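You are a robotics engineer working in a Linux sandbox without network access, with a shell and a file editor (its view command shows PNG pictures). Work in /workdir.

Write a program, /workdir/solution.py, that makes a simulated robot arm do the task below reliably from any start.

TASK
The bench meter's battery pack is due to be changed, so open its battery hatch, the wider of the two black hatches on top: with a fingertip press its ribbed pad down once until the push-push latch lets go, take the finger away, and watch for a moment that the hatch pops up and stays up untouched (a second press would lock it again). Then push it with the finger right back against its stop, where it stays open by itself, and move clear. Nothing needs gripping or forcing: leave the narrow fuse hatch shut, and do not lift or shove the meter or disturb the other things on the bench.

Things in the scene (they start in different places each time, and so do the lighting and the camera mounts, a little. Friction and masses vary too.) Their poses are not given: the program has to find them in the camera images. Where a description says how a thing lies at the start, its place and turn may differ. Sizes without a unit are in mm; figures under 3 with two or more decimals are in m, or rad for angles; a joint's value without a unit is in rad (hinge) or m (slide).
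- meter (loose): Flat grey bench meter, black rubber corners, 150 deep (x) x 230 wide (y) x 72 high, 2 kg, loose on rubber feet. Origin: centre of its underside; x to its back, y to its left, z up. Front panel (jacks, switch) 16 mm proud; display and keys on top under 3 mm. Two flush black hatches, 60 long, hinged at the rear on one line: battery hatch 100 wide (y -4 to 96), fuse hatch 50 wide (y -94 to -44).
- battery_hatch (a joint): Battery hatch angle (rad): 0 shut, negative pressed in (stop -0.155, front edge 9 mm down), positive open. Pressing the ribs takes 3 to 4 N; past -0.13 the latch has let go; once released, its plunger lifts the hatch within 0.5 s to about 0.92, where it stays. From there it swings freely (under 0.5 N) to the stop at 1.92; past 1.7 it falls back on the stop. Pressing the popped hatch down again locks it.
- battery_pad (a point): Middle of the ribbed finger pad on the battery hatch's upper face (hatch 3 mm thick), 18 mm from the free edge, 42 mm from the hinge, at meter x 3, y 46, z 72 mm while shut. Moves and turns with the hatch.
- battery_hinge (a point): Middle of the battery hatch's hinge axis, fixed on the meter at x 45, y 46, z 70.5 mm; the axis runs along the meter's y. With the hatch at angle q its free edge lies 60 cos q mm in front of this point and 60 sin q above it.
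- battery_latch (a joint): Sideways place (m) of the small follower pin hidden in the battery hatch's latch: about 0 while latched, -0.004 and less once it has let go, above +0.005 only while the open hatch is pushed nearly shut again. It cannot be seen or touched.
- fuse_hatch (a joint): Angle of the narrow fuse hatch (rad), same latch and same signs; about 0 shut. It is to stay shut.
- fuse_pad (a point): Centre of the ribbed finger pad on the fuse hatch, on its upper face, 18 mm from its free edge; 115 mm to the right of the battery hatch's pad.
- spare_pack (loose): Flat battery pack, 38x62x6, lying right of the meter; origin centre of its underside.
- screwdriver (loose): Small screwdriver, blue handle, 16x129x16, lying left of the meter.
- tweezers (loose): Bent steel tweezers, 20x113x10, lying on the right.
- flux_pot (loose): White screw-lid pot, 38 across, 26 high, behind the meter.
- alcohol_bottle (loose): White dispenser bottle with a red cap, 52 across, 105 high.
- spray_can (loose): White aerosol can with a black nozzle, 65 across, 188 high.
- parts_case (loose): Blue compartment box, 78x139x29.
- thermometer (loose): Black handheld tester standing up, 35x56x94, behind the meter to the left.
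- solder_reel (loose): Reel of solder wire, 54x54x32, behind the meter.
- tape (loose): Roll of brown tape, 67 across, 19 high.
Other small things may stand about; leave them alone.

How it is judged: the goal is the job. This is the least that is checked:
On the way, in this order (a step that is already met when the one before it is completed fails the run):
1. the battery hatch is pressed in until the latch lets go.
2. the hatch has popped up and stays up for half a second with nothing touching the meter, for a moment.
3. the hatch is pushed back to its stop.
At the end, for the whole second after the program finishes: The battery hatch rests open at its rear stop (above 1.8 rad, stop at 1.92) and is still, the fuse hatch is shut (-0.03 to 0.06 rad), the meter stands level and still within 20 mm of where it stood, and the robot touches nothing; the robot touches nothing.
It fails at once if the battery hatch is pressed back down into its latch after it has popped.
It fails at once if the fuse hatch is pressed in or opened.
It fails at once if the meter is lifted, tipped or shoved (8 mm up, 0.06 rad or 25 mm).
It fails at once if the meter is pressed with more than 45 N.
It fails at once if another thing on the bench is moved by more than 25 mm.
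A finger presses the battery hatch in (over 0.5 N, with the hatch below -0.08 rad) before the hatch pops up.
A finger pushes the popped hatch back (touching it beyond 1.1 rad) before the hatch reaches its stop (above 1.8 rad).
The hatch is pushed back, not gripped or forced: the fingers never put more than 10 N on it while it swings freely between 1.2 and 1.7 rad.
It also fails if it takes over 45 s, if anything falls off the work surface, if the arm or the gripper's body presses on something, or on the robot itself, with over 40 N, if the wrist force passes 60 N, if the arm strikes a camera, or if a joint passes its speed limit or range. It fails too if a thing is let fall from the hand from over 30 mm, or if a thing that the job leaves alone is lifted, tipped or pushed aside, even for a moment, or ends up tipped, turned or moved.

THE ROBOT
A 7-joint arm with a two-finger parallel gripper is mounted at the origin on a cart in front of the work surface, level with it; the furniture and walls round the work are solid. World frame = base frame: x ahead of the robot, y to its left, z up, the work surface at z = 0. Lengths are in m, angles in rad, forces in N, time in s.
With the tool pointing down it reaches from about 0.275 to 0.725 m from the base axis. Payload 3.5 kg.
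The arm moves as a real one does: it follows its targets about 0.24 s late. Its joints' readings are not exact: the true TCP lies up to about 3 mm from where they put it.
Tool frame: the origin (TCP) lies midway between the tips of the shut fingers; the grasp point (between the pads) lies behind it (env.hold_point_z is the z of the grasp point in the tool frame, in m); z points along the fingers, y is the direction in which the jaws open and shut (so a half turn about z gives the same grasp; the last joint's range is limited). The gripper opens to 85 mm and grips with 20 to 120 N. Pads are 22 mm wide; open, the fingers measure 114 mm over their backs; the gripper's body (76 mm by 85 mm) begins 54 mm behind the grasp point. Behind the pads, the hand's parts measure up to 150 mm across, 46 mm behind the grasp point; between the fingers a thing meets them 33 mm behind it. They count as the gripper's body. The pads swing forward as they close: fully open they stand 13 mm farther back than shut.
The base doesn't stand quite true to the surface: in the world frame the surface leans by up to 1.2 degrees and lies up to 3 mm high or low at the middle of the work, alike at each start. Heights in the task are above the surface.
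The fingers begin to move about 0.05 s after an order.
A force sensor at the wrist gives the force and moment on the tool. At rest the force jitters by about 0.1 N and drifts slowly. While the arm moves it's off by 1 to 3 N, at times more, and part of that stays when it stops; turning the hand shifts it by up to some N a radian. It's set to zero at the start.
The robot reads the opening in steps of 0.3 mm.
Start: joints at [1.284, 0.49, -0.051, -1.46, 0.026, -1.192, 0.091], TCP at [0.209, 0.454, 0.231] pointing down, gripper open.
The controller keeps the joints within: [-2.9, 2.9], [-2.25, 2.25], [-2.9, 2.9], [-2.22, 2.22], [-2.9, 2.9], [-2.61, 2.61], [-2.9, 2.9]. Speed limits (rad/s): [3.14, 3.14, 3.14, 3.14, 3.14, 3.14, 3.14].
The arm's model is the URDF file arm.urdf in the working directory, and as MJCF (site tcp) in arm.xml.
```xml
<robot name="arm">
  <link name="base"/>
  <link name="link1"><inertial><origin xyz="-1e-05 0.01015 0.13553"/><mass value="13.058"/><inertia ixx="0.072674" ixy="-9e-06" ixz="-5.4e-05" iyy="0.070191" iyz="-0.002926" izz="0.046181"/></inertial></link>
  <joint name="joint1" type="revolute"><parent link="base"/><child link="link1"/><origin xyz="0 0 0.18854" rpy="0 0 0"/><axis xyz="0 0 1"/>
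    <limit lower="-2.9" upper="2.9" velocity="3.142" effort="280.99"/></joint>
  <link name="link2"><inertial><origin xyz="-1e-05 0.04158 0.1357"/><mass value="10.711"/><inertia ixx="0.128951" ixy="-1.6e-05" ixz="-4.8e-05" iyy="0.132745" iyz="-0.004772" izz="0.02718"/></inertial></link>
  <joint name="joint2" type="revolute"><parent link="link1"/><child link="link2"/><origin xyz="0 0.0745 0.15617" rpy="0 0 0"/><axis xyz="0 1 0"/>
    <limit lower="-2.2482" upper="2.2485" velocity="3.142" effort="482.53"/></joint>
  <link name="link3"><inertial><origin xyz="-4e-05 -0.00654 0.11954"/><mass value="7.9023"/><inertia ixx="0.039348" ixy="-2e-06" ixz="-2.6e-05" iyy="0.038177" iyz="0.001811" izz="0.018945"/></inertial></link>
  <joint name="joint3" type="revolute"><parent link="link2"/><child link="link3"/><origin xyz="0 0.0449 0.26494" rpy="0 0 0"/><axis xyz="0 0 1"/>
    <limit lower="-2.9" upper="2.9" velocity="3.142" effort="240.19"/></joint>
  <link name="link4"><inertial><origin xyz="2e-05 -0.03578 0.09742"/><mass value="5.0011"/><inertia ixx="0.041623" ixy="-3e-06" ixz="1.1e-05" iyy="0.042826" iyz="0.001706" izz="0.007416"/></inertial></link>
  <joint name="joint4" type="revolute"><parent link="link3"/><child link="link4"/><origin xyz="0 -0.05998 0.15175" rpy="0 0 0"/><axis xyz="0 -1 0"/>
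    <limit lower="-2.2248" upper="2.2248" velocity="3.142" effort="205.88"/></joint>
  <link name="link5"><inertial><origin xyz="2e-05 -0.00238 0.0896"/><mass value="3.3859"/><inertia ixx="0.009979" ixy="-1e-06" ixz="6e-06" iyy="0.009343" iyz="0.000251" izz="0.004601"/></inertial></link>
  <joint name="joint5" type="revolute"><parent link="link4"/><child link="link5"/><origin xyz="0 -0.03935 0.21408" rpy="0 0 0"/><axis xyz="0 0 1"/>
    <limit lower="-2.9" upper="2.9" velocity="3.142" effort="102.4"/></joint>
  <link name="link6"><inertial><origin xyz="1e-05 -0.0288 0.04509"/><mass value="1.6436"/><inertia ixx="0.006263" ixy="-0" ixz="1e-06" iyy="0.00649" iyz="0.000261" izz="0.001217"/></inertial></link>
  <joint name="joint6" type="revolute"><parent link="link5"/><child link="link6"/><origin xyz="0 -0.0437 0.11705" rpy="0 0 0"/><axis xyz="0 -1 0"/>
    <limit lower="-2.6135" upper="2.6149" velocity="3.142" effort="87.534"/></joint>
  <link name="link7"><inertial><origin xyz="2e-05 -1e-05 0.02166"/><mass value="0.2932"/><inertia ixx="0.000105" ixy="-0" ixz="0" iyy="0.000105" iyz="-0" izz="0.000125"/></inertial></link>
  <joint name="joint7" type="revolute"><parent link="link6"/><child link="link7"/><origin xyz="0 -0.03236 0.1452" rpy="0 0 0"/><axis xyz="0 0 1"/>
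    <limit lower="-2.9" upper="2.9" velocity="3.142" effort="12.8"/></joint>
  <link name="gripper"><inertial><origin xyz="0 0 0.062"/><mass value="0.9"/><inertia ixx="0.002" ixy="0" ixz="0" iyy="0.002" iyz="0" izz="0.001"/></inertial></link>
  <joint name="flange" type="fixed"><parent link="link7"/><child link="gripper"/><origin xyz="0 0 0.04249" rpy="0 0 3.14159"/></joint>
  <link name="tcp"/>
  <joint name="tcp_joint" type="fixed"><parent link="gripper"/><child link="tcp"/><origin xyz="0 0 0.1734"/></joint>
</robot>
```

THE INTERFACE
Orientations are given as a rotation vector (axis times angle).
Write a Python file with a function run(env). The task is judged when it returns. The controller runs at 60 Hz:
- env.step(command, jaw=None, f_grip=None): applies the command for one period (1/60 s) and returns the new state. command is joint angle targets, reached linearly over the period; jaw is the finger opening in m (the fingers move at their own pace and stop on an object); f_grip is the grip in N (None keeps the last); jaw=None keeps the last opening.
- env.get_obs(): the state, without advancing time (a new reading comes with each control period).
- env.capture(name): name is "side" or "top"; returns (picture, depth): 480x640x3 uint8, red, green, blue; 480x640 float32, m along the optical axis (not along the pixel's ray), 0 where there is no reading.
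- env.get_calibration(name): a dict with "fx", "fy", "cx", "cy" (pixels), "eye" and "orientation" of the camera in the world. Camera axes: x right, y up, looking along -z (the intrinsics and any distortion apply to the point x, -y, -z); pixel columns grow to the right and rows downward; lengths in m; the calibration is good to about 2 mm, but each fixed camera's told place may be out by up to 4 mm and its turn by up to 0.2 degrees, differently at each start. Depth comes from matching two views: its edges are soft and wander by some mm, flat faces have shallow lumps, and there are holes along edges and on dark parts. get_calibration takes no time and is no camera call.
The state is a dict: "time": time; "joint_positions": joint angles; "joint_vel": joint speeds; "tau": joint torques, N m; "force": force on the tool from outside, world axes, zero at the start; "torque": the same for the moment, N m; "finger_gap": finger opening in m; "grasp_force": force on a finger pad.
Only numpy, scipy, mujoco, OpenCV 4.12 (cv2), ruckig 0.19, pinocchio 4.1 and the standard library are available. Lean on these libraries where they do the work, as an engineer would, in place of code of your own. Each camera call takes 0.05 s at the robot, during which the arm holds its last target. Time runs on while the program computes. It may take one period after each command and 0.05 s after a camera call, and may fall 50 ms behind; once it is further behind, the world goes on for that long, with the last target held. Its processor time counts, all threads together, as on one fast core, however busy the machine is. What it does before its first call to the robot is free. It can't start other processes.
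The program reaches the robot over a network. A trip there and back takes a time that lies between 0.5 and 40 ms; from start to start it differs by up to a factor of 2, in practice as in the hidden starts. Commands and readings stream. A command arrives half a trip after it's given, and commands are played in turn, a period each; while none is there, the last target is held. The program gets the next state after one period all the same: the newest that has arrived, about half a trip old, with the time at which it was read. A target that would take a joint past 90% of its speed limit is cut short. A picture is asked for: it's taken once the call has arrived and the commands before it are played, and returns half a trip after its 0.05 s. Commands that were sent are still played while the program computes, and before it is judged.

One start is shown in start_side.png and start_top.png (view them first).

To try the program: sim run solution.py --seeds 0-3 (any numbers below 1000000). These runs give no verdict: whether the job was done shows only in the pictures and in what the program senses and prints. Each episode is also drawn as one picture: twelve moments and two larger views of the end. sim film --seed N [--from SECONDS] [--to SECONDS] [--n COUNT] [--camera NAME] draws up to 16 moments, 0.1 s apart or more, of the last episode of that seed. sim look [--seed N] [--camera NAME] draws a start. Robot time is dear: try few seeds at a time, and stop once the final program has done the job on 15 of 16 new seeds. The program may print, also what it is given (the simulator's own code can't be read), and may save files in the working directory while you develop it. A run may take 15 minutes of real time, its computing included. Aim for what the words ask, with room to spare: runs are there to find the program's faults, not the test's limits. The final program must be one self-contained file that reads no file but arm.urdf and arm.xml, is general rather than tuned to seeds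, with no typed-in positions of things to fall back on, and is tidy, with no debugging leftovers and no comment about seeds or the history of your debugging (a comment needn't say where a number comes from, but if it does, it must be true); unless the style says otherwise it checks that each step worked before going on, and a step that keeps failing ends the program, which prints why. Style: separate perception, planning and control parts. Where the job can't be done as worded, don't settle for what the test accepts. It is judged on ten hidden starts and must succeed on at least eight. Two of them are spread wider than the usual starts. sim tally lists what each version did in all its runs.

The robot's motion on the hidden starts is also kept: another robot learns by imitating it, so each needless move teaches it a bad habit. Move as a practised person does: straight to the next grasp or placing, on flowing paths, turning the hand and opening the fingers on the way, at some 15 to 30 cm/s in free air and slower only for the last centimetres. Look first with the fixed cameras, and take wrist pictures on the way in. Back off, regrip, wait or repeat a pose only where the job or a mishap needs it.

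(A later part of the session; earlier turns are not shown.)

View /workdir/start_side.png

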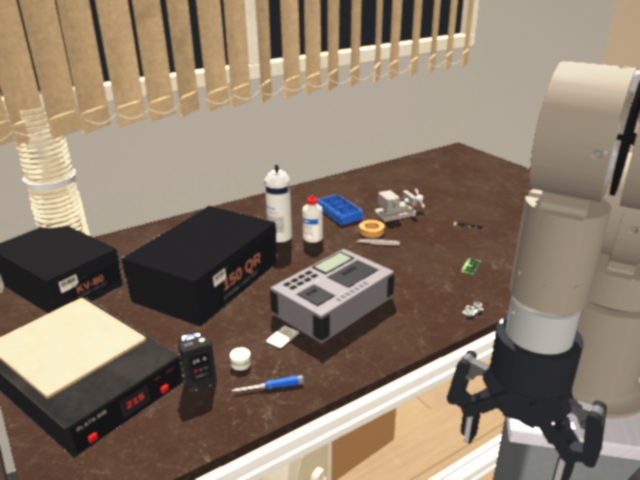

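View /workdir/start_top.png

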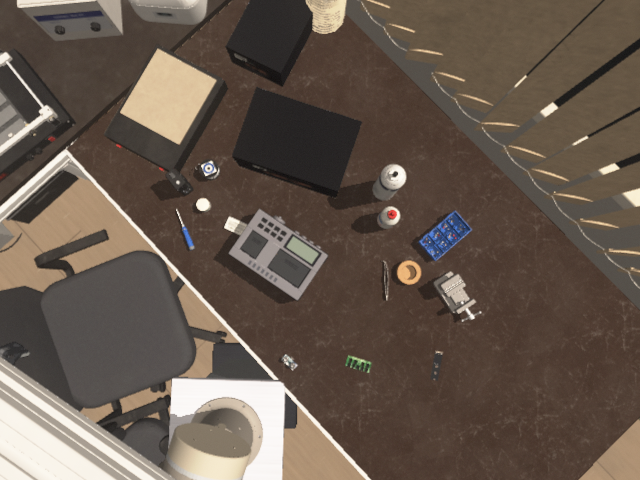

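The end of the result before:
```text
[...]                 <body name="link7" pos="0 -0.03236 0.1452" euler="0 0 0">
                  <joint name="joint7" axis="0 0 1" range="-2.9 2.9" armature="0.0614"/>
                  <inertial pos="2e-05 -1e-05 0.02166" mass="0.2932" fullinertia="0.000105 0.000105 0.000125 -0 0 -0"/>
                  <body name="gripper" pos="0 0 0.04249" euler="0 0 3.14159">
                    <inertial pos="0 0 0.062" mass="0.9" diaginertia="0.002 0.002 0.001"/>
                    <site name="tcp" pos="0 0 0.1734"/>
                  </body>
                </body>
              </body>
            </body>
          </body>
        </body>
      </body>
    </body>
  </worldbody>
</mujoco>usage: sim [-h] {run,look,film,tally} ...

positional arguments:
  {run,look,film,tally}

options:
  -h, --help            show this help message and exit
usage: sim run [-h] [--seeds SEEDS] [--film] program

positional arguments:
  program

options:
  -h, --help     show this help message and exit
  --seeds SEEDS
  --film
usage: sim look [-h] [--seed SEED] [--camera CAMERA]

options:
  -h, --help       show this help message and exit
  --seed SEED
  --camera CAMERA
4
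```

```bash
cd /workdir; mkdir -p data; cat > probe.py <<'E'
import numpy as np, pickle, os, time
def run(env):
    d={'obs':env.get_obs(),'hz':env.hold_point_z}
    for n in ('top','side'):
        d[n]=env.capture(n); d[n+'_cal']=env.get_calibration(n)
    d['top2']=env.capture('top')
    print(d['obs'],d['hz'],d['top_cal'],d['side_cal'])
    pickle.dump(d,open('/workdir/data/p%d.pkl'%time.time_ns(),'wb'))
E
sim run probe.py --seeds 0-7; ls data pics
```

```text
seed 0: ran (1.47 s)
  peaks (forces smoothed over 0.04 s; joint_speed as a share of its limit): {'wrist_N': 0.06, 'joint_speed': 0.0}
  printed:
    {'time': 0.0, 'joint_positions': array([ 1.2843046 ,  0.48994132, -0.04889344, -1.46019331,  0.02669972,
           -1.19229039,  0.09112278]), 'joint_vel': array([-2.01739114e-03, -1.75525791e-03, -1.51254998e-03, -2.81790315e-06,
            1.90627147e-03,  5.33064780e-03,  6.40372057e-04]), 'tau': array([ 3.70960856e-01, -7.60897257e+01, -7.48454764e+00,  2.69659918e+01,
           -1.96131896e+00, -1.40374523e-01,  8.81484854e-03]), 'force': array([0., 0., 0.]), 'torque': array([-0.00186486, -0.00120626, -0.00280505]), 'grasp_force': 0.0, 'finger_gap': 0.085544} -0.0187 {'fx': 486.02405903310716, 'fy': 486.02405903310716, 'cx': 311.7554662736102, 'cy': 246.16416720198447, 'eye': array([ 0.40590817, -0.23145155,  1.37790797]), 'orientation': array([ 0.09480974, -0.07438983, -1.56568031])} {'fx': 579.6449920149447, 'fy': 579.6449920149447, 'cx': 320.083406655271, 'cy': 247.31740206833797, 'eye': array([0.28545324, 0.89204125, 0.72577998]), 'orientation': array([ 0.17969515, -1.49946467, -2.57208794])}
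seed 1: ran (1.47 s)
  peaks (forces smoothed over 0.04 s; joint_speed as a share of its limit): {'wrist_N': 0.06, 'joint_speed': 0.0}
  printed:
    {'time': 0.0, 'joint_positions': array([ 1.28431918,  0.48995468, -0.04891377, -1.46020782,  0.02670384,
           -1.19225181,  0.09109395]), 'joint_vel': array([-0.00153338, -0.00052604,  0.00480232,  0.00286057,  0.00232175,
            0.00281825,  0.00158864]), 'tau': array([ 3.72231087e-01, -7.60802740e+01, -7.48000385e+00,  2.69772431e+01,
           -1.95289948e+00, -1.36744399e-01,  8.66685995e-03]), 'force': array([0., 0., 0.]), 'torque': array([ 0.00276805, -0.00633318,  0.00187374]), 'grasp_force': 0.0, 'finger_gap': 0.085544} -0.0187 {'fx': 486.02405903310716, 'fy': 486.02405903310716, 'cx': 311.7554662736102, 'cy': 246.16416720198447, 'eye': array([ 0.40817997, -0.24285325,  1.37486034]), 'orientation': array([ 0.07129624, -0.05922953, -1.58947967])} {'fx': 579.6449920149447, 'fy': 579.6449920149447, 'cx': 320.083406655271, 'cy': 247.31740206833797, 'eye': array([0.30280887, 0.89690033, 0.74894564]), 'orientation': array([ 0.15821842, -1.48072737, -2.59555673])}
seed 2: ran (1.47 s)
  peaks (forces smoothed over 0.04 s; joint_speed as a share of its limit): {'wrist_N': 0.06, 'joint_speed': 0.0}
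  printed:
    {'time': 0.0, 'joint_positions': array([ 1.28433881,  0.48995518, -0.04890439, -1.46019467,  0.02668797,
           -1.19224011,  0.09110367]), 'joint_vel': array([ 0.0033558 ,  0.00079456,  0.0032122 , -0.00241583,  0.00191315,
            0.00112939,  0.0005655 ]), 'tau': array([ 3.70790343e-01, -7.60889496e+01, -7.49413020e+00,  2.69658887e+01,
           -1.95872955e+00, -1.39733048e-01, -1.40868577e-03]), 'force': array([0., 0., 0.]), 'torque': array([ 0.00069712,  0.00363694, -0.00198082]), 'grasp_force': 0.0, 'finger_gap': 0.085544} -0.0187 {'fx': 486.02405903310716, 'fy': 486.02405903310716, 'cx': 311.7554662736102, 'cy': 246.16416720198447, 'eye': array([ 0.39250207, -0.24981289,  1.40127955]), 'orientation': array([ 0.09617732, -0.06680208, -1.59916596])} {'fx': 579.6449920149447, 'fy': 579.6449920149447, 'cx': 320.083406655271, 'cy': 247.31740206833797, 'eye': array([0.30737388, 0.89069375, 0.74362047]), 'orientation': array([ 0.18792092, -1.47826236, -2.58715492])}
seed 3: ran (1.47 s)
  peaks (forces smoothed over 0.04 s; joint_speed as a share of its limit): {'wrist_N': 0.06, 'joint_speed': 0.0}
  printed:
    {'time': 0.0, 'joint_positions': array([ 1.28432467,  0.48995256, -0.04891896, -1.46019632,  0.02672347,
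           -1.1922595 ,  0.09110827]), 'joint_vel': array([ 0.00162808,  0.00144781,  0.00057546, -0.00164519,  0.00030958,
           -0.00170806,  0.00013386]), 'tau': array([ 3.80386307e-01, -7.60849134e+01, -7.48919556e+00,  2.69572569e+01,
           -1.95897528e+00, -1.34247030e-01,  1.06394753e-02]), 'force': array([0., 0., 0.]), 'torque': array([-0.00184226, -0.00256107, -0.00391633]), 'grasp_force': 0.0, 'finger_gap': 0.085544} -0.0187 {'fx': 486.02405903310716, 'fy': 486.02405903310716, 'cx': 311.7554662736102, 'cy': 246.16416720198447, 'eye': array([ 0.40801924, -0.25029551,  1.39672558]), 'orientation': array([ 0.08619674, -0.05626652, -1.58292258])} {'fx': 579.6449920149447, 'fy': 579.6449920149447, 'cx': 320.083406655271, 'cy': 247.31740206833797, 'eye': array([0.2850081 , 0.88739948, 0.73975285]), 'orientation': array([ 0.15336794, -1.45051602, -2.54243019])}
seed 4: ran (1.52 s, 0.05 s of it while the program computed)
  peaks (forces smoothed over 0.04 s; joint_speed as a share of its limit): {'wrist_N': 0.06, 'joint_speed': 0.0}
  printed:
    {'time': 0.0, 'joint_positions': array([ 1.28432262,  0.4899553 , -0.04890851, -1.46018463,  0.02670688,
           -1.19226049,  0.09107662]), 'joint_vel': array([ 0.00033552, -0.00185429, -0.00029089,  0.0007778 ,  0.00157902,
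           -0.00035717,  0.00012528]), 'tau': array([ 3.74182258e-01, -7.60965989e+01, -7.49264952e+00,  2.69676221e+01,
           -1.96327499e+00, -1.27290045e-01, -3.69836481e-03]), 'force': array([0., 0., 0.]), 'torque': array([ 0.00727425, -0.00522467,  0.00781172]), 'grasp_force': 0.0, 'finger_gap': 0.085544} -0.0187 {'fx': 486.02405903310716, 'fy': 486.02405903310716, 'cx': 311.7554662736102, 'cy': 246.16416720198447, 'eye': array([ 0.40997866, -0.24431877,  1.37232356]), 'orientation': array([ 0.0924288 , -0.08049401, -1.6010667 ])} {'fx': 579.6449920149447, 'fy': 579.6449920149447, 'cx': 320.083406655271, 'cy': 247.31740206833797, 'eye': array([0.29191485, 0.89885224, 0.74940008]), 'orientation': array([ 0.15264397, -1.47789053, -2.53574026])}
seed 5: ran (1.52 s, 0.05 s of it while the program computed)
  peaks (forces smoothed over 0.04 s; joint_speed as a share of its limit): {'wrist_N': 0.06, 'joint_speed': 0.0}
  printed:
    {'time': 0.0, 'joint_positions': array([ 1.28432577,  0.48993983, -0.0489123 , -1.46021856,  0.02670965,
           -1.19227882,  0.0910722 ]), 'joint_vel': array([-3.30953261e-04, -3.31845189e-03,  2.23515766e-03, -5.44152129e-05,
            1.76853544e-03, -3.86868861e-03, -1.79375192e-03]), 'tau': array([ 3.78124549e-01, -7.60988946e+01, -7.48398687e+00,  2.69529063e+01,
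           -1.96498057e+00, -1.42080368e-01,  1.26719544e-02]), 'force': array([0., 0., 0.]), 'torque': array([-0.00061476,  0.00164551,  0.00263777]), 'grasp_force': 0.0, 'finger_gap': 0.085544} -0.0187 {'fx': 486.02405903310716, 'fy': 486.02405903310716, 'cx': 311.7554662736102, 'cy': 246.16416720198447, 'eye': array([ 0.38355219, -0.24420472,  1.40155402]), 'orientation': array([ 0.10004929, -0.08121861, -1.58803957])} {'fx': 579.6449920149447, 'fy': 579.6449920149447, 'cx': 320.083406655271, 'cy': 247.31740206833797, 'eye': array([0.31497806, 0.88712759, 0.73365993]), 'orientation': array([ 0.16905365, -1.47891717, -2.60721239])}
seed 6: ran (1.47 s)
  peaks (forces smoothed over 0.04 s; joint_speed as a share of its limit): {'wrist_N': 0.06, 'joint_speed': 0.0}
  printed:
    {'time': 0.0, 'joint_positions': array([ 1.28430329,  0.48993744, -0.04891283, -1.46020258,  0.02668312,
           -1.19224263,  0.09109744]), 'joint_vel': array([ 0.0015107 , -0.0021134 ,  0.00017242,  0.00102262,  0.00098325,
           -0.00055939,  0.00043873]), 'tau': array([ 3.82197780e-01, -7.60807638e+01, -7.48414427e+00,  2.69676874e+01,
           -1.96915705e+00, -1.34888220e-01,  2.06785028e-03]), 'force': array([0., 0., 0.]), 'torque': array([0.00320026, 0.00116461, 0.0014843 ]), 'grasp_force': 0.0, 'finger_gap': 0.085544} -0.0187 {'fx': 486.02405903310716, 'fy': 486.02405903310716, 'cx': 311.7554662736102, 'cy': 246.16416720198447, 'eye': array([ 0.39222138, -0.26341814,  1.40080208]), 'orientation': array([ 0.0941847 , -0.06406982, -1.54709397])} {'fx': 579.6449920149447, 'fy': 579.6449920149447, 'cx': 320.083406655271, 'cy': 247.31740206833797, 'eye': array([0.28895433, 0.88477018, 0.74834602]), 'orientation': array([ 0.16761186, -1.45021006, -2.57755404])}
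seed 7: ran (1.47 s)
  peaks (forces smoothed over 0.04 s; joint_speed as a share of its limit): {'wrist_N': 0.06, 'joint_speed': 0.0}
  printed:
    {'time': 0.0, 'joint_positions': array([ 1.28430863,  0.48995579, -0.04891594, -1.46022417,  0.026707  ,
           -1.19227409,  0.09109667]), 'joint_vel': array([ 1.44233392e-03, -9.39237272e-05,  3.94486593e-03, -1.89974010e-03,
            1.52927191e-03,  1.60075301e-03, -1.11419757e-03]), 'tau': array([ 3.90354857e-01, -7.60955035e+01, -7.49986394e+00,  2.69764340e+01,
           -1.96396993e+00, -1.50536090e-01,  9.50953028e-03]), 'force': array([0., 0., 0.]), 'torque': array([-0.00390648,  0.00261611,  0.0070872 ]), 'grasp_force': 0.0, 'finger_gap': 0.085544} -0.0187 {'fx': 486.02405903310716, 'fy': 486.02405903310716, 'cx': 311.7554662736102, 'cy': 246.16416720198447, 'eye': array([ 0.41003029, -0.23281579,  1.37122504]), 'orientation': array([ 0.05993312, -0.07866645, -1.58593868])} {'fx': 579.6449920149447, 'fy': 579.6449920149447, 'cx': 320.083406655271, 'cy': 247.31740206833797, 'eye': array([0.28779512, 0.87201621, 0.71853785]), 'orientation': array([ 0.15513134, -1.48407024, -2.53874731])}
8 run
data:
p1799217217527462781.pkl
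p1799217217730828469.pkl
p1799217218038658284.pkl
p1799217218203791075.pkl
p1799217242793402775.pkl
p1799217244209692848.pkl
p1799217247709459552.pkl
p1799217250970413077.pkl

pics:
```

```bash
cd /workdir; cat > v.py <<'E'
import numpy as np,pickle,glob,cv2
from scipy.spatial.transform import Rotation as Ro
D=[pickle.load(open(f,'rb')) for f in sorted(glob.glob('data/p*.pkl'))]
def cloud(dep,c):
    v,u=np.mgrid[:480,:640]
    P=np.stack([(u-c['cx'])/c['fx']*dep,-(v-c['cy'])/c['fy']*dep,-dep],-1)
    return P@Ro.from_rotvec(c['orientation']).as_matrix().T+c['eye']
if __name__=='__main__':
  for n in('top','side'):
    cv2.imwrite(n+'s.png',np.vstack([np.hstack([d[n][0][...,::-1] for d in D[i:i+2]]) for i in (0,2,4,6)]))
  o=[]
  for d in D[:2]:
    r=[]
    for n in('top','side'):
        P=cloud(d[n][1],d[n+'_cal']); h=cv2.applyColorMap(np.clip((P[...,2]+.02)/.14*255,0,255).astype('u1'),cv2.COLORMAP_TURBO);h[d[n][1]==0]=0;r.append(h)
    o.append(np.hstack(r))
  cv2.imwrite('h.png',np.vstack(o))
E
python3 v.py
```

View /workdir/tops.png

View /workdir/sides.png

View /workdir/h.png

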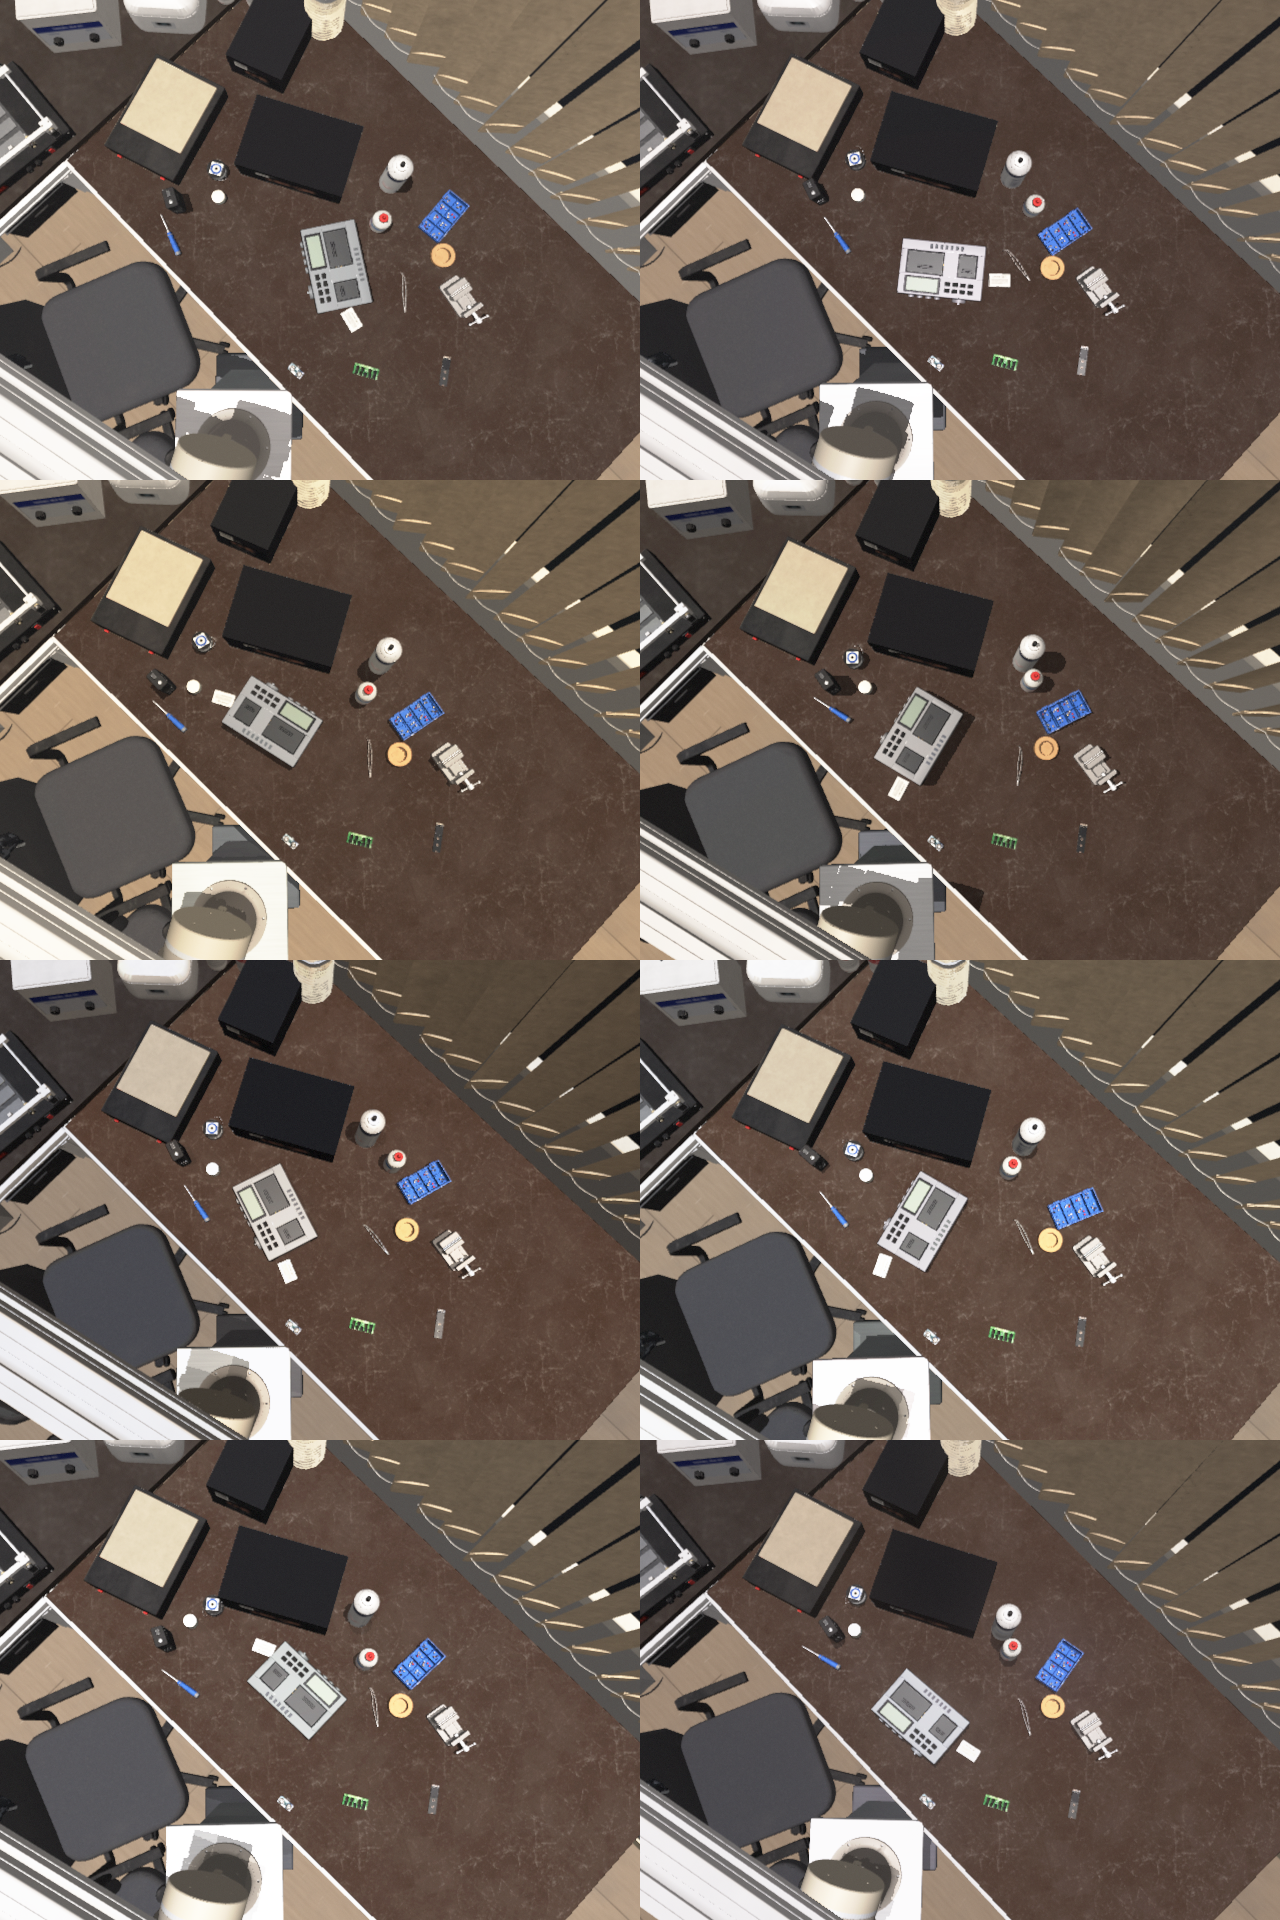

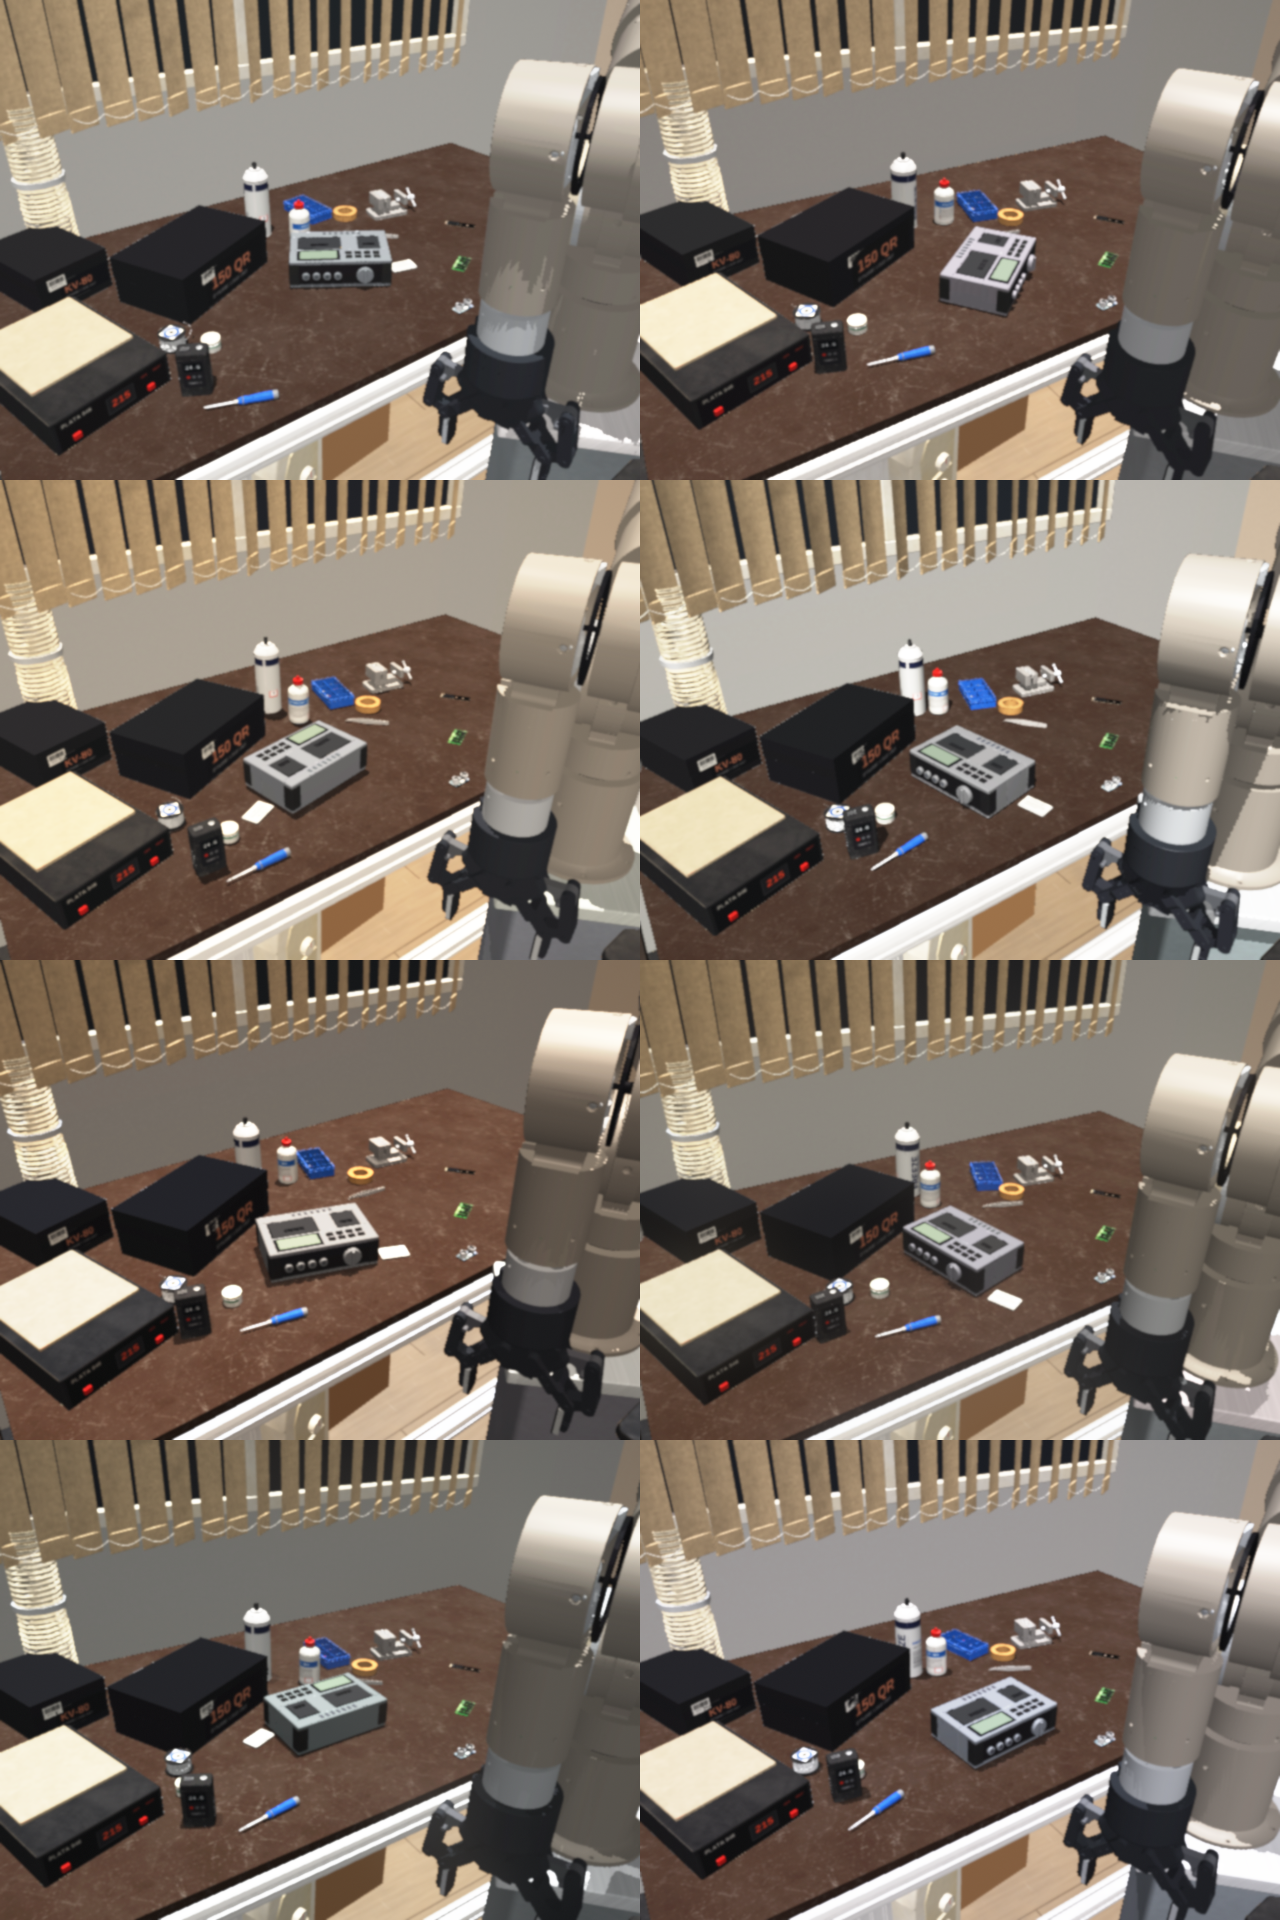

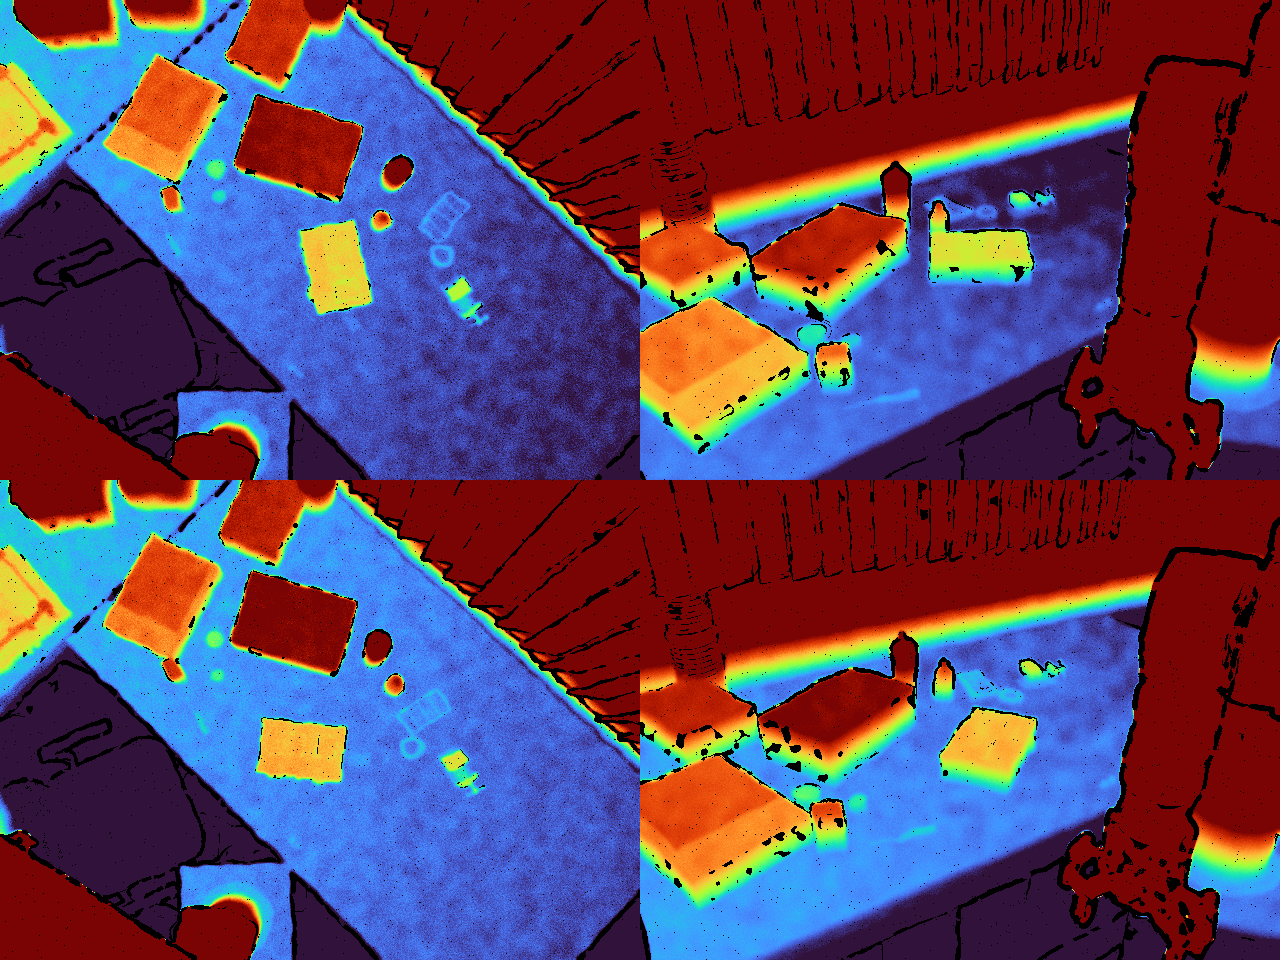

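```bash
cd /workdir; cat > v2.py <<'E'
from v import *
def plane(P):
    A=np.c_[P[:,:2],np.ones(len(P))];k=np.abs(P[:,2])<.02
    for t in(.012,.008,.006,.006):
        c=np.linalg.lstsq(A[k],P[k,2],rcond=None)[0];k=np.abs(A@c-P[:,2])<t
    return c
def proj(X,c):
    p=(X-c['eye'])@Ro.from_rotvec(c['orientation']).as_matrix()
    return np.stack([c['cx']+c['fx']*p[...,0]/-p[...,2],c['cy']+c['fy']*p[...,1]/p[...,2]],-1)
rows=[]
for d in D:
    pl={}
    for n in('side','top'):
        P=cloud(d[n][1],d[n+'_cal']);r=np.hypot(P[...,0],P[...,1])
        k=(d[n][1]>0)&(np.hypot(P[...,0]-.5,P[...,1]+.2)<.35)&(r>.25)
        pl[n]=c=plane(P[k])
    h=P[...,2]-P[...,:2]@c[:2]-c[2]
    m=((h>.055)&(h<.09)&(r<.9)&(d['top'][1]>0)).astype('u1')
    m=cv2.morphologyEx(m,cv2.MORPH_CLOSE,np.ones((3,3)));m=cv2.morphologyEx(m,cv2.MORPH_OPEN,np.ones((5,5)))
    n,l,s,_=cv2.connectedComponentsWithStats(m)
    best=None
    for i in range(1,n):
        k=(l==i)&(h>.055)&(h<.09)
        if k.sum()<500:continue
        R=cv2.minAreaRect(P[k][:,:2].astype('f4'));e=abs(min(R[1])-.15)+abs(max(R[1])-.23)
        if best is None or e<best[0]:best=(e,R,np.median(P[k][:,2]),np.median(h[k]))
    e,R,z,hh=best
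    a=np.radians(R[2])+(0 if R[1][0]<R[1][1] else np.pi/2)
    print(np.round(R[0],3),np.round(R[1],3),round(a,2),'z',round(z,4),round(hh,4),[(np.round(p,4),round(p@[*R[0],1],4)) for p in pl.values()])
    gx,gy=np.mgrid[.1:-.1:300j,.14:-.14:420j]
    X=np.stack([R[0][0]+gx*np.cos(a)-gy*np.sin(a),R[0][1]+gx*np.sin(a)+gy*np.cos(a),gx*0+z],-1)
    rows.append(np.hstack([cv2.remap(d[n][0][...,::-1].copy(),proj(X,d[n+'_cal']).astype('f4'),None,cv2.INTER_CUBIC) for n in('top','side')]))
cv2.imwrite('o.png',np.hstack([np.vstack(rows[:4]),np.vstack(rows[4:])]))
E
python3 v2.py
```

View /workdir/o.png

```text
[ 0.494 -0.275] [0.231 0.162] 1.76 z 0.0678 0.0712 [(array([ 0.0055,  0.0148, -0.0089]), np.float64(-0.0103)), (array([ 0.0079,  0.0123, -0.0039]), np.float64(-0.0033))]
[ 0.463 -0.196] [0.229 0.154] 3.01 z 0.0746 0.0706 [(array([ 0.0077,  0.0096, -0.0001]), np.float64(0.0016)), (array([0.0053, 0.0114, 0.0038]), np.float64(0.004))]
[ 0.536 -0.127] [0.231 0.156] 2.57 z 0.0693 0.0716 [(array([ 0.0144,  0.009 , -0.0045]), np.float64(0.0021)), (array([ 0.0081,  0.0158, -0.0046]), np.float64(-0.0023))]
[ 0.508 -0.131] [0.156 0.234] 1.01 z 0.0731 0.0713 [(array([ 0.0119,  0.0148, -0.0097]), np.float64(-0.0056)), (array([ 0.0112,  0.0165, -0.0017]), np.float64(0.0019))]
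[ 0.525 -0.122] [0.231 0.156] 1.99 z 0.0677 0.0717 [(array([ 0.0116,  0.0161, -0.0072]), np.float64(-0.003)), (array([ 0.0072,  0.0139, -0.0061]), np.float64(-0.0041))]
[ 0.519 -0.154] [0.154 0.23 ] 1.01 z 0.0709 0.0704 [(array([ 0.0055,  0.0173, -0.0037]), np.float64(-0.0035)), (array([ 0.0066,  0.016 , -0.0005]), np.float64(0.0005))]
[ 0.516 -0.208] [0.234 0.152] 2.37 z 0.0707 0.0711 [(array([ 0.0093,  0.0097, -0.0026]), np.float64(0.0002)), (array([ 0.0109,  0.0148, -0.0029]), np.float64(-0.0003))]
[ 0.441 -0.148] [0.234 0.16 ] 2.45 z 0.0686 0.0709 [(array([ 0.0098,  0.0164, -0.003 ]), np.float64(-0.0011)), (array([ 0.0092,  0.0121, -0.0045]), np.float64(-0.0022))]
```

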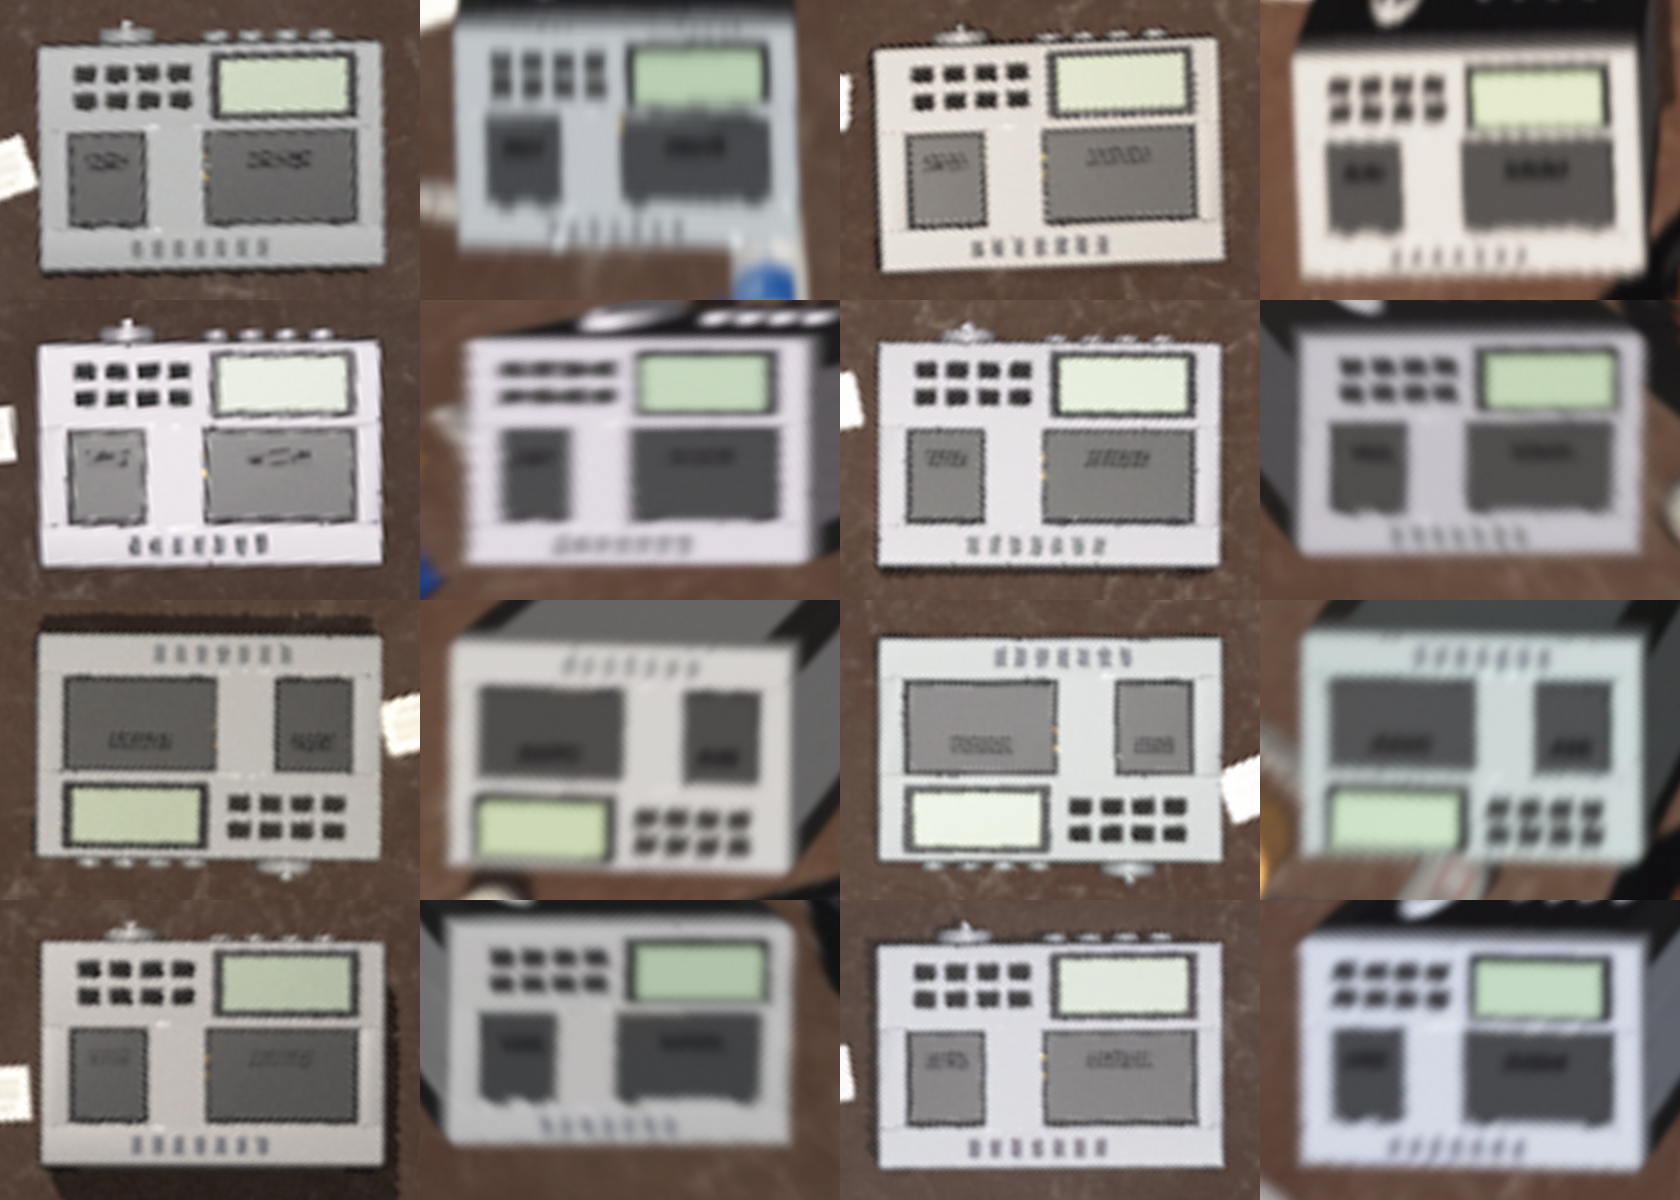

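```bash
cd /workdir; cat > part1.py <<'E'
"""Open the bench meter's battery hatch: press its pad, watch it pop up, push it back to its stop.

Perception finds the meter and measures the hatch's angle with the two fixed cameras, planning lays
out the fingertip's paths in the meter's frame, and control follows them and feels for contact.
Lengths are in m, angles in rad, forces in N, times in s.
"""
from collections import deque
from dataclasses import dataclass
from pathlib import Path

import cv2
import mujoco
import numpy as np
import ruckig
from scipy.interpolate import BPoly
from scipy.spatial.transform import Rotation, Slerp

cv2.setNumThreads(1)

DT = 1 / 60

# The meter, in its own frame: x to its back, y to its left, z up from its underside.
METER_HALF = (0.075, 0.115)
METER_TOP = 0.072
HATCH_X = (-0.015, 0.045)
BATTERY_Y = (-0.004, 0.096)
FUSE_Y = (-0.094, -0.044)
PAD = np.array([0.003, 0.046, METER_TOP])
HINGE = np.array([0.045, 0.046, 0.0705])
HATCH_LENGTH = 0.060
POPPED_ANGLE = 0.92
STOP_ANGLE = 1.92


class StepFailed(Exception):
    """A step of the job did not work; the message says why."""


@dataclass
class Frame:
    """A rigid frame: its origin and axes (columns) in the world."""
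    origin: np.ndarray
    axes: np.ndarray

    def to_world(self, points):
        return np.asarray(points) @ self.axes.T + self.origin

    def to_local(self, points):
        return (np.asarray(points) - self.origin) @ self.axes

    def moved(self, shift, turn=0.0):
        """This frame shifted by a local vector and turned about its own z."""
        return Frame(self.to_world(shift), self.axes @ Rotation.from_rotvec([0, 0, turn]).as_matrix())


# ------------------------------------------------------------------------------------- perception

class View:
    """One colour and depth picture of a fixed camera."""

    def __init__(self, env, name):
        picture, self.depth = env.capture(name)
        self.grey = cv2.cvtColor(picture, cv2.COLOR_RGB2GRAY).astype(np.float32)
        cal = env.get_calibration(name)
        self.focal = np.array([cal["fx"], cal["fy"]])
        self.centre = np.array([cal["cx"], cal["cy"]])
        axes = Rotation.from_rotvec(cal["orientation"]).as_matrix() * [1, -1, -1]
        self.camera = Frame(np.asarray(cal["eye"], float), axes)

    def project(self, points):
        """Pixel coordinates of world points."""
        local = self.camera.to_local(points)
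        return local[..., :2] / local[..., 2:] * self.focal + self.centre

    def rays(self, pixels):
        """World directions through pixels, scaled to unit depth."""
        flat = (pixels - self.centre) / self.focal
        return np.concatenate([flat, np.ones_like(flat[..., :1])], axis=-1) @ self.camera.axes.T

    def cloud(self, stride=2):
        """World points of the pixels that have a depth reading."""
        rows, cols = np.nonzero(self.depth[::stride, ::stride])
        pixels = stride * np.column_stack([cols, rows])
        return self.camera.origin + self.rays(pixels) * self.depth[pixels[:, 1], pixels[:, 0], None]

    def sample(self, image, points, interpolation=cv2.INTER_LINEAR):
        """The values that an image of this camera has at a grid of world points."""
        return cv2.remap(image, self.project(points).astype(np.float32), None, interpolation)


def top_grid(half_x, half_y, cell):
    """Grid of points at the height of the meter's top; columns run along x, rows along y."""
    nx, ny = round(half_x / cell), round(half_y / cell)
    x, y = np.meshgrid(np.arange(-nx, nx + 1) * cell, np.arange(-ny, ny + 1) * cell)
    return np.stack([x, y, np.full_like(x, METER_TOP)], axis=-1)


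def top_pattern(points):
    """Expected brightness of the meter's top: light case, darker hatches, nothing around it."""
    x, y = points[..., 0], points[..., 1]
    pattern = ((abs(x) < METER_HALF[0]) & (abs(y) < METER_HALF[1])).astype(np.float32)
    for low, high in (BATTERY_Y, FUSE_Y):
        pattern[(x > HATCH_X[0]) & (x < HATCH_X[1]) & (y > low) & (y < high)] = 0.4
    return pattern


def fit_bench(cloud):
    """Frame lying in the bench's surface, from the points ahead of the robot that are near z = 0."""
    reach = np.hypot(cloud[:, 0], cloud[:, 1])
    points = cloud[(cloud[:, 0] > 0.2) & (reach < 0.85) & (abs(cloud[:, 2]) < 0.03)]
    if len(points) < 500:
        raise StepFailed("the bench is not in view")
    design = np.column_stack([points[:, :2], np.ones(len(points))])
    inliers = np.ones(len(points), bool)
    for tolerance in (0.012, 0.008, 0.006, 0.006):
        plane = np.linalg.lstsq(design[inliers], points[inliers, 2], rcond=None)[0]
        inliers = abs(design @ plane - points[:, 2]) < tolerance
    lean = Rotation.from_rotvec([plane[1], -plane[0], 0])
    return Frame(np.array([0, 0, plane[2]]), lean.as_matrix())


def search_meter(view, bench):
    """Rough pose of the meter: match its pattern, at every turn, to what stands at its height."""
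    cell = 0.005
    area = bench.moved([0.45, 0, 0])
    grid = top_grid(0.50, 0.85, cell)
    points = area.to_world(grid)
    depth = view.sample(view.depth, points, cv2.INTER_NEAREST)
    at_height = abs(depth - view.camera.to_local(points)[..., 2]) < 0.018
    at_height = cv2.morphologyEx(at_height.astype(np.uint8), cv2.MORPH_CLOSE, np.ones((3, 3)))
    picture = view.sample(cv2.blur(view.grey, (2, 2)), points) * at_height
    picture += np.random.default_rng(0).random(picture.shape, np.float32)  # keeps blank areas from matching
    patch = top_grid(0.14, 0.14, cell)
    best_score, best = -1.0, None
    for turn in np.radians(np.arange(0, 360, 6)):
        pattern = top_pattern(patch @ Rotation.from_rotvec([0, 0, turn]).as_matrix())
        _, score, _, (col, row) = cv2.minMaxLoc(cv2.matchTemplate(picture, pattern, cv2.TM_CCOEFF_NORMED))
        if score > best_score:
            x, y, _ = grid[row + len(patch) // 2, col + len(patch) // 2]
            best_score, best = score, area.moved([x, y, 0], turn)
    return best


def refine_meter(view, meter):
    """The meter's pose as this camera sees it: height from depth, place and turn from the hatches.

    Returns None if the hatches are not found near the given pose.
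    """
    local = meter.to_local(view.cloud())
    on_top = np.all(abs(local - [0, 0, METER_TOP]) < [0.055, 0.095, 0.02], axis=1)
    if on_top.sum() < 50:
        return None
    meter = meter.moved([0, 0, np.median(local[on_top, 2]) - METER_TOP])

    cell, margin = 0.001, 20
    patch = top_grid(METER_HALF[0] + margin * cell, METER_HALF[1] + margin * cell, cell) + [cell / 2, cell / 2, 0]
    picture = view.sample(view.grey, meter.to_world(patch))
    around_hatches = (patch[..., 0] > -0.019) & (patch[..., 0] < 0.054) & (abs(patch[..., 1]) < 0.108)
    rows, cols = np.nonzero(around_hatches)
    window = np.s_[rows.min():rows.max() + 1, cols.min():cols.max() + 1]
    pattern = cv2.GaussianBlur(top_pattern(patch), (0, 0), 1.5)[window]
    corner = cv2.minMaxLoc(cv2.matchTemplate(picture, pattern, cv2.TM_CCOEFF_NORMED))[3]
    warp = np.array([[1, 0, corner[0]], [0, 1, corner[1]]], np.float32)
    criteria = (cv2.TERM_CRITERIA_COUNT | cv2.TERM_CRITERIA_EPS, 40, 1e-5)
    try:
        score, warp = cv2.findTransformECC(pattern, picture, warp, cv2.MOTION_EUCLIDEAN, criteria, None, 3)
    except cv2.error:
        return None
    print('score',round(score,3),end=' ')
    if score < 0.7:
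        return None
    shift = patch[0, 0, :2] + cell * warp[:, 2] - warp[:, :2] @ patch[window][0, 0, :2]
    return meter.moved([*shift, 0], np.arctan2(warp[1, 0], warp[0, 0]))
E
cat > t1.py <<'E'
from part1 import *
from v import D
import time
class E:
    def __init__(s,d):s.d=d
    def capture(s,n):return s.d[n]
    def get_calibration(s,n):return s.d[n+'_cal']
for d in D:
    t=time.time();e=E(d);top,side=View(e,'top'),View(e,'side')
    b=fit_bench(top.cloud());m=search_meter(top,b);t1=time.time()
    a=refine_meter(top,m);s=refine_meter(side,a)
    yaw=lambda f:np.degrees(np.arctan2(f.axes[1,0],f.axes[0,0]))
    print(a.origin.round(4),yaw(a).round(1),'coarse',((m.origin-a.origin)*1e3).round(1),(yaw(m)-yaw(a)).round(1),'side',((s.to_world(PAD)-a.to_world(PAD))*1e3).round(1),(yaw(s)-yaw(a)).round(1),round(t1-t,3),round(time.time()-t1,3))
c=top.cloud();k=(c[:,2]>.8);print(c[k].min(0),c[k].max(0))
import matplotlib; matplotlib.use('Agg'); import matplotlib.pyplot as p
k=c[:,2]>-.05;p.figure(figsize=(9,9));p.scatter(c[k,0],c[k,1],c=c[k,2],s=1,cmap='turbo');p.colorbar();p.axis('equal');p.grid();p.savefig('c.png')
E
python3 t1.py
```

```text
score 0.914 score 0.957 [ 0.4965 -0.2784 -0.0036] -77.8 coarse [-1.5  3.3  0.3] -0.2 side [-4.5  3.6 -6. ] 1.0 0.274 0.157
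score 0.859 score 0.97 [ 0.4688 -0.1957  0.0032] -6.3 coarse [-3.8  0.7  0.7] 0.3 side [-2.6  4.  -1.3] -0.2 0.133 0.184
score 0.937 score 0.976 [ 0.534  -0.1247 -0.0022] 146.6 coarse [ 1.  -0.3 -0.1] -2.6 side [ 1.8 -5.1  2.3] 0.1 0.24 0.185
score 0.924 score 0.971 [ 0.5091 -0.133   0.0013] -122.4 coarse [0.9 2.9 0.3] -3.6 side [ 2.6  3.3 -8.4] 0.4 0.241 0.2
score 0.885 score 0.968 [ 0.5272 -0.1254 -0.004 ] -64.1 coarse [-2.2  0.4  0. ] -1.9 side [-0.1 -1.6  1.4] 0.5 0.24 0.201
score 0.894 score 0.97 [ 0.5176 -0.1559 -0.0007] -122.1 coarse [-2.6  0.9  1.2] 2.1 side [ 6.   1.7 -3.3] 0.6 0.198 0.144
score 0.847 score 0.971 [ 0.5156 -0.2061 -0.0008] 136.0 coarse [-0.6  1.   0.5] 2.0 side [-0.3  3.3  1. ] -0.0 0.154 0.237
score 0.866 score 0.974 [ 0.4468 -0.1508 -0.0027] -39.5 coarse [-1.8  0.8  0.5] -2.5 side [-3.   6.6  2.1] -0.0 0.241 0.221
[ 0.17341693 -0.66408501  0.80008799] [0.78101247 0.10854429 1.12734733]
Traceback (most recent call last):
  File "/workdir/t1.py", line 15, in <module>
    import matplotlib; matplotlib.use('Agg'); import matplotlib.pyplot as p
    ^^^^^^^^^^^^^^^^^
ModuleNotFoundError: No module named 'matplotlib'
```

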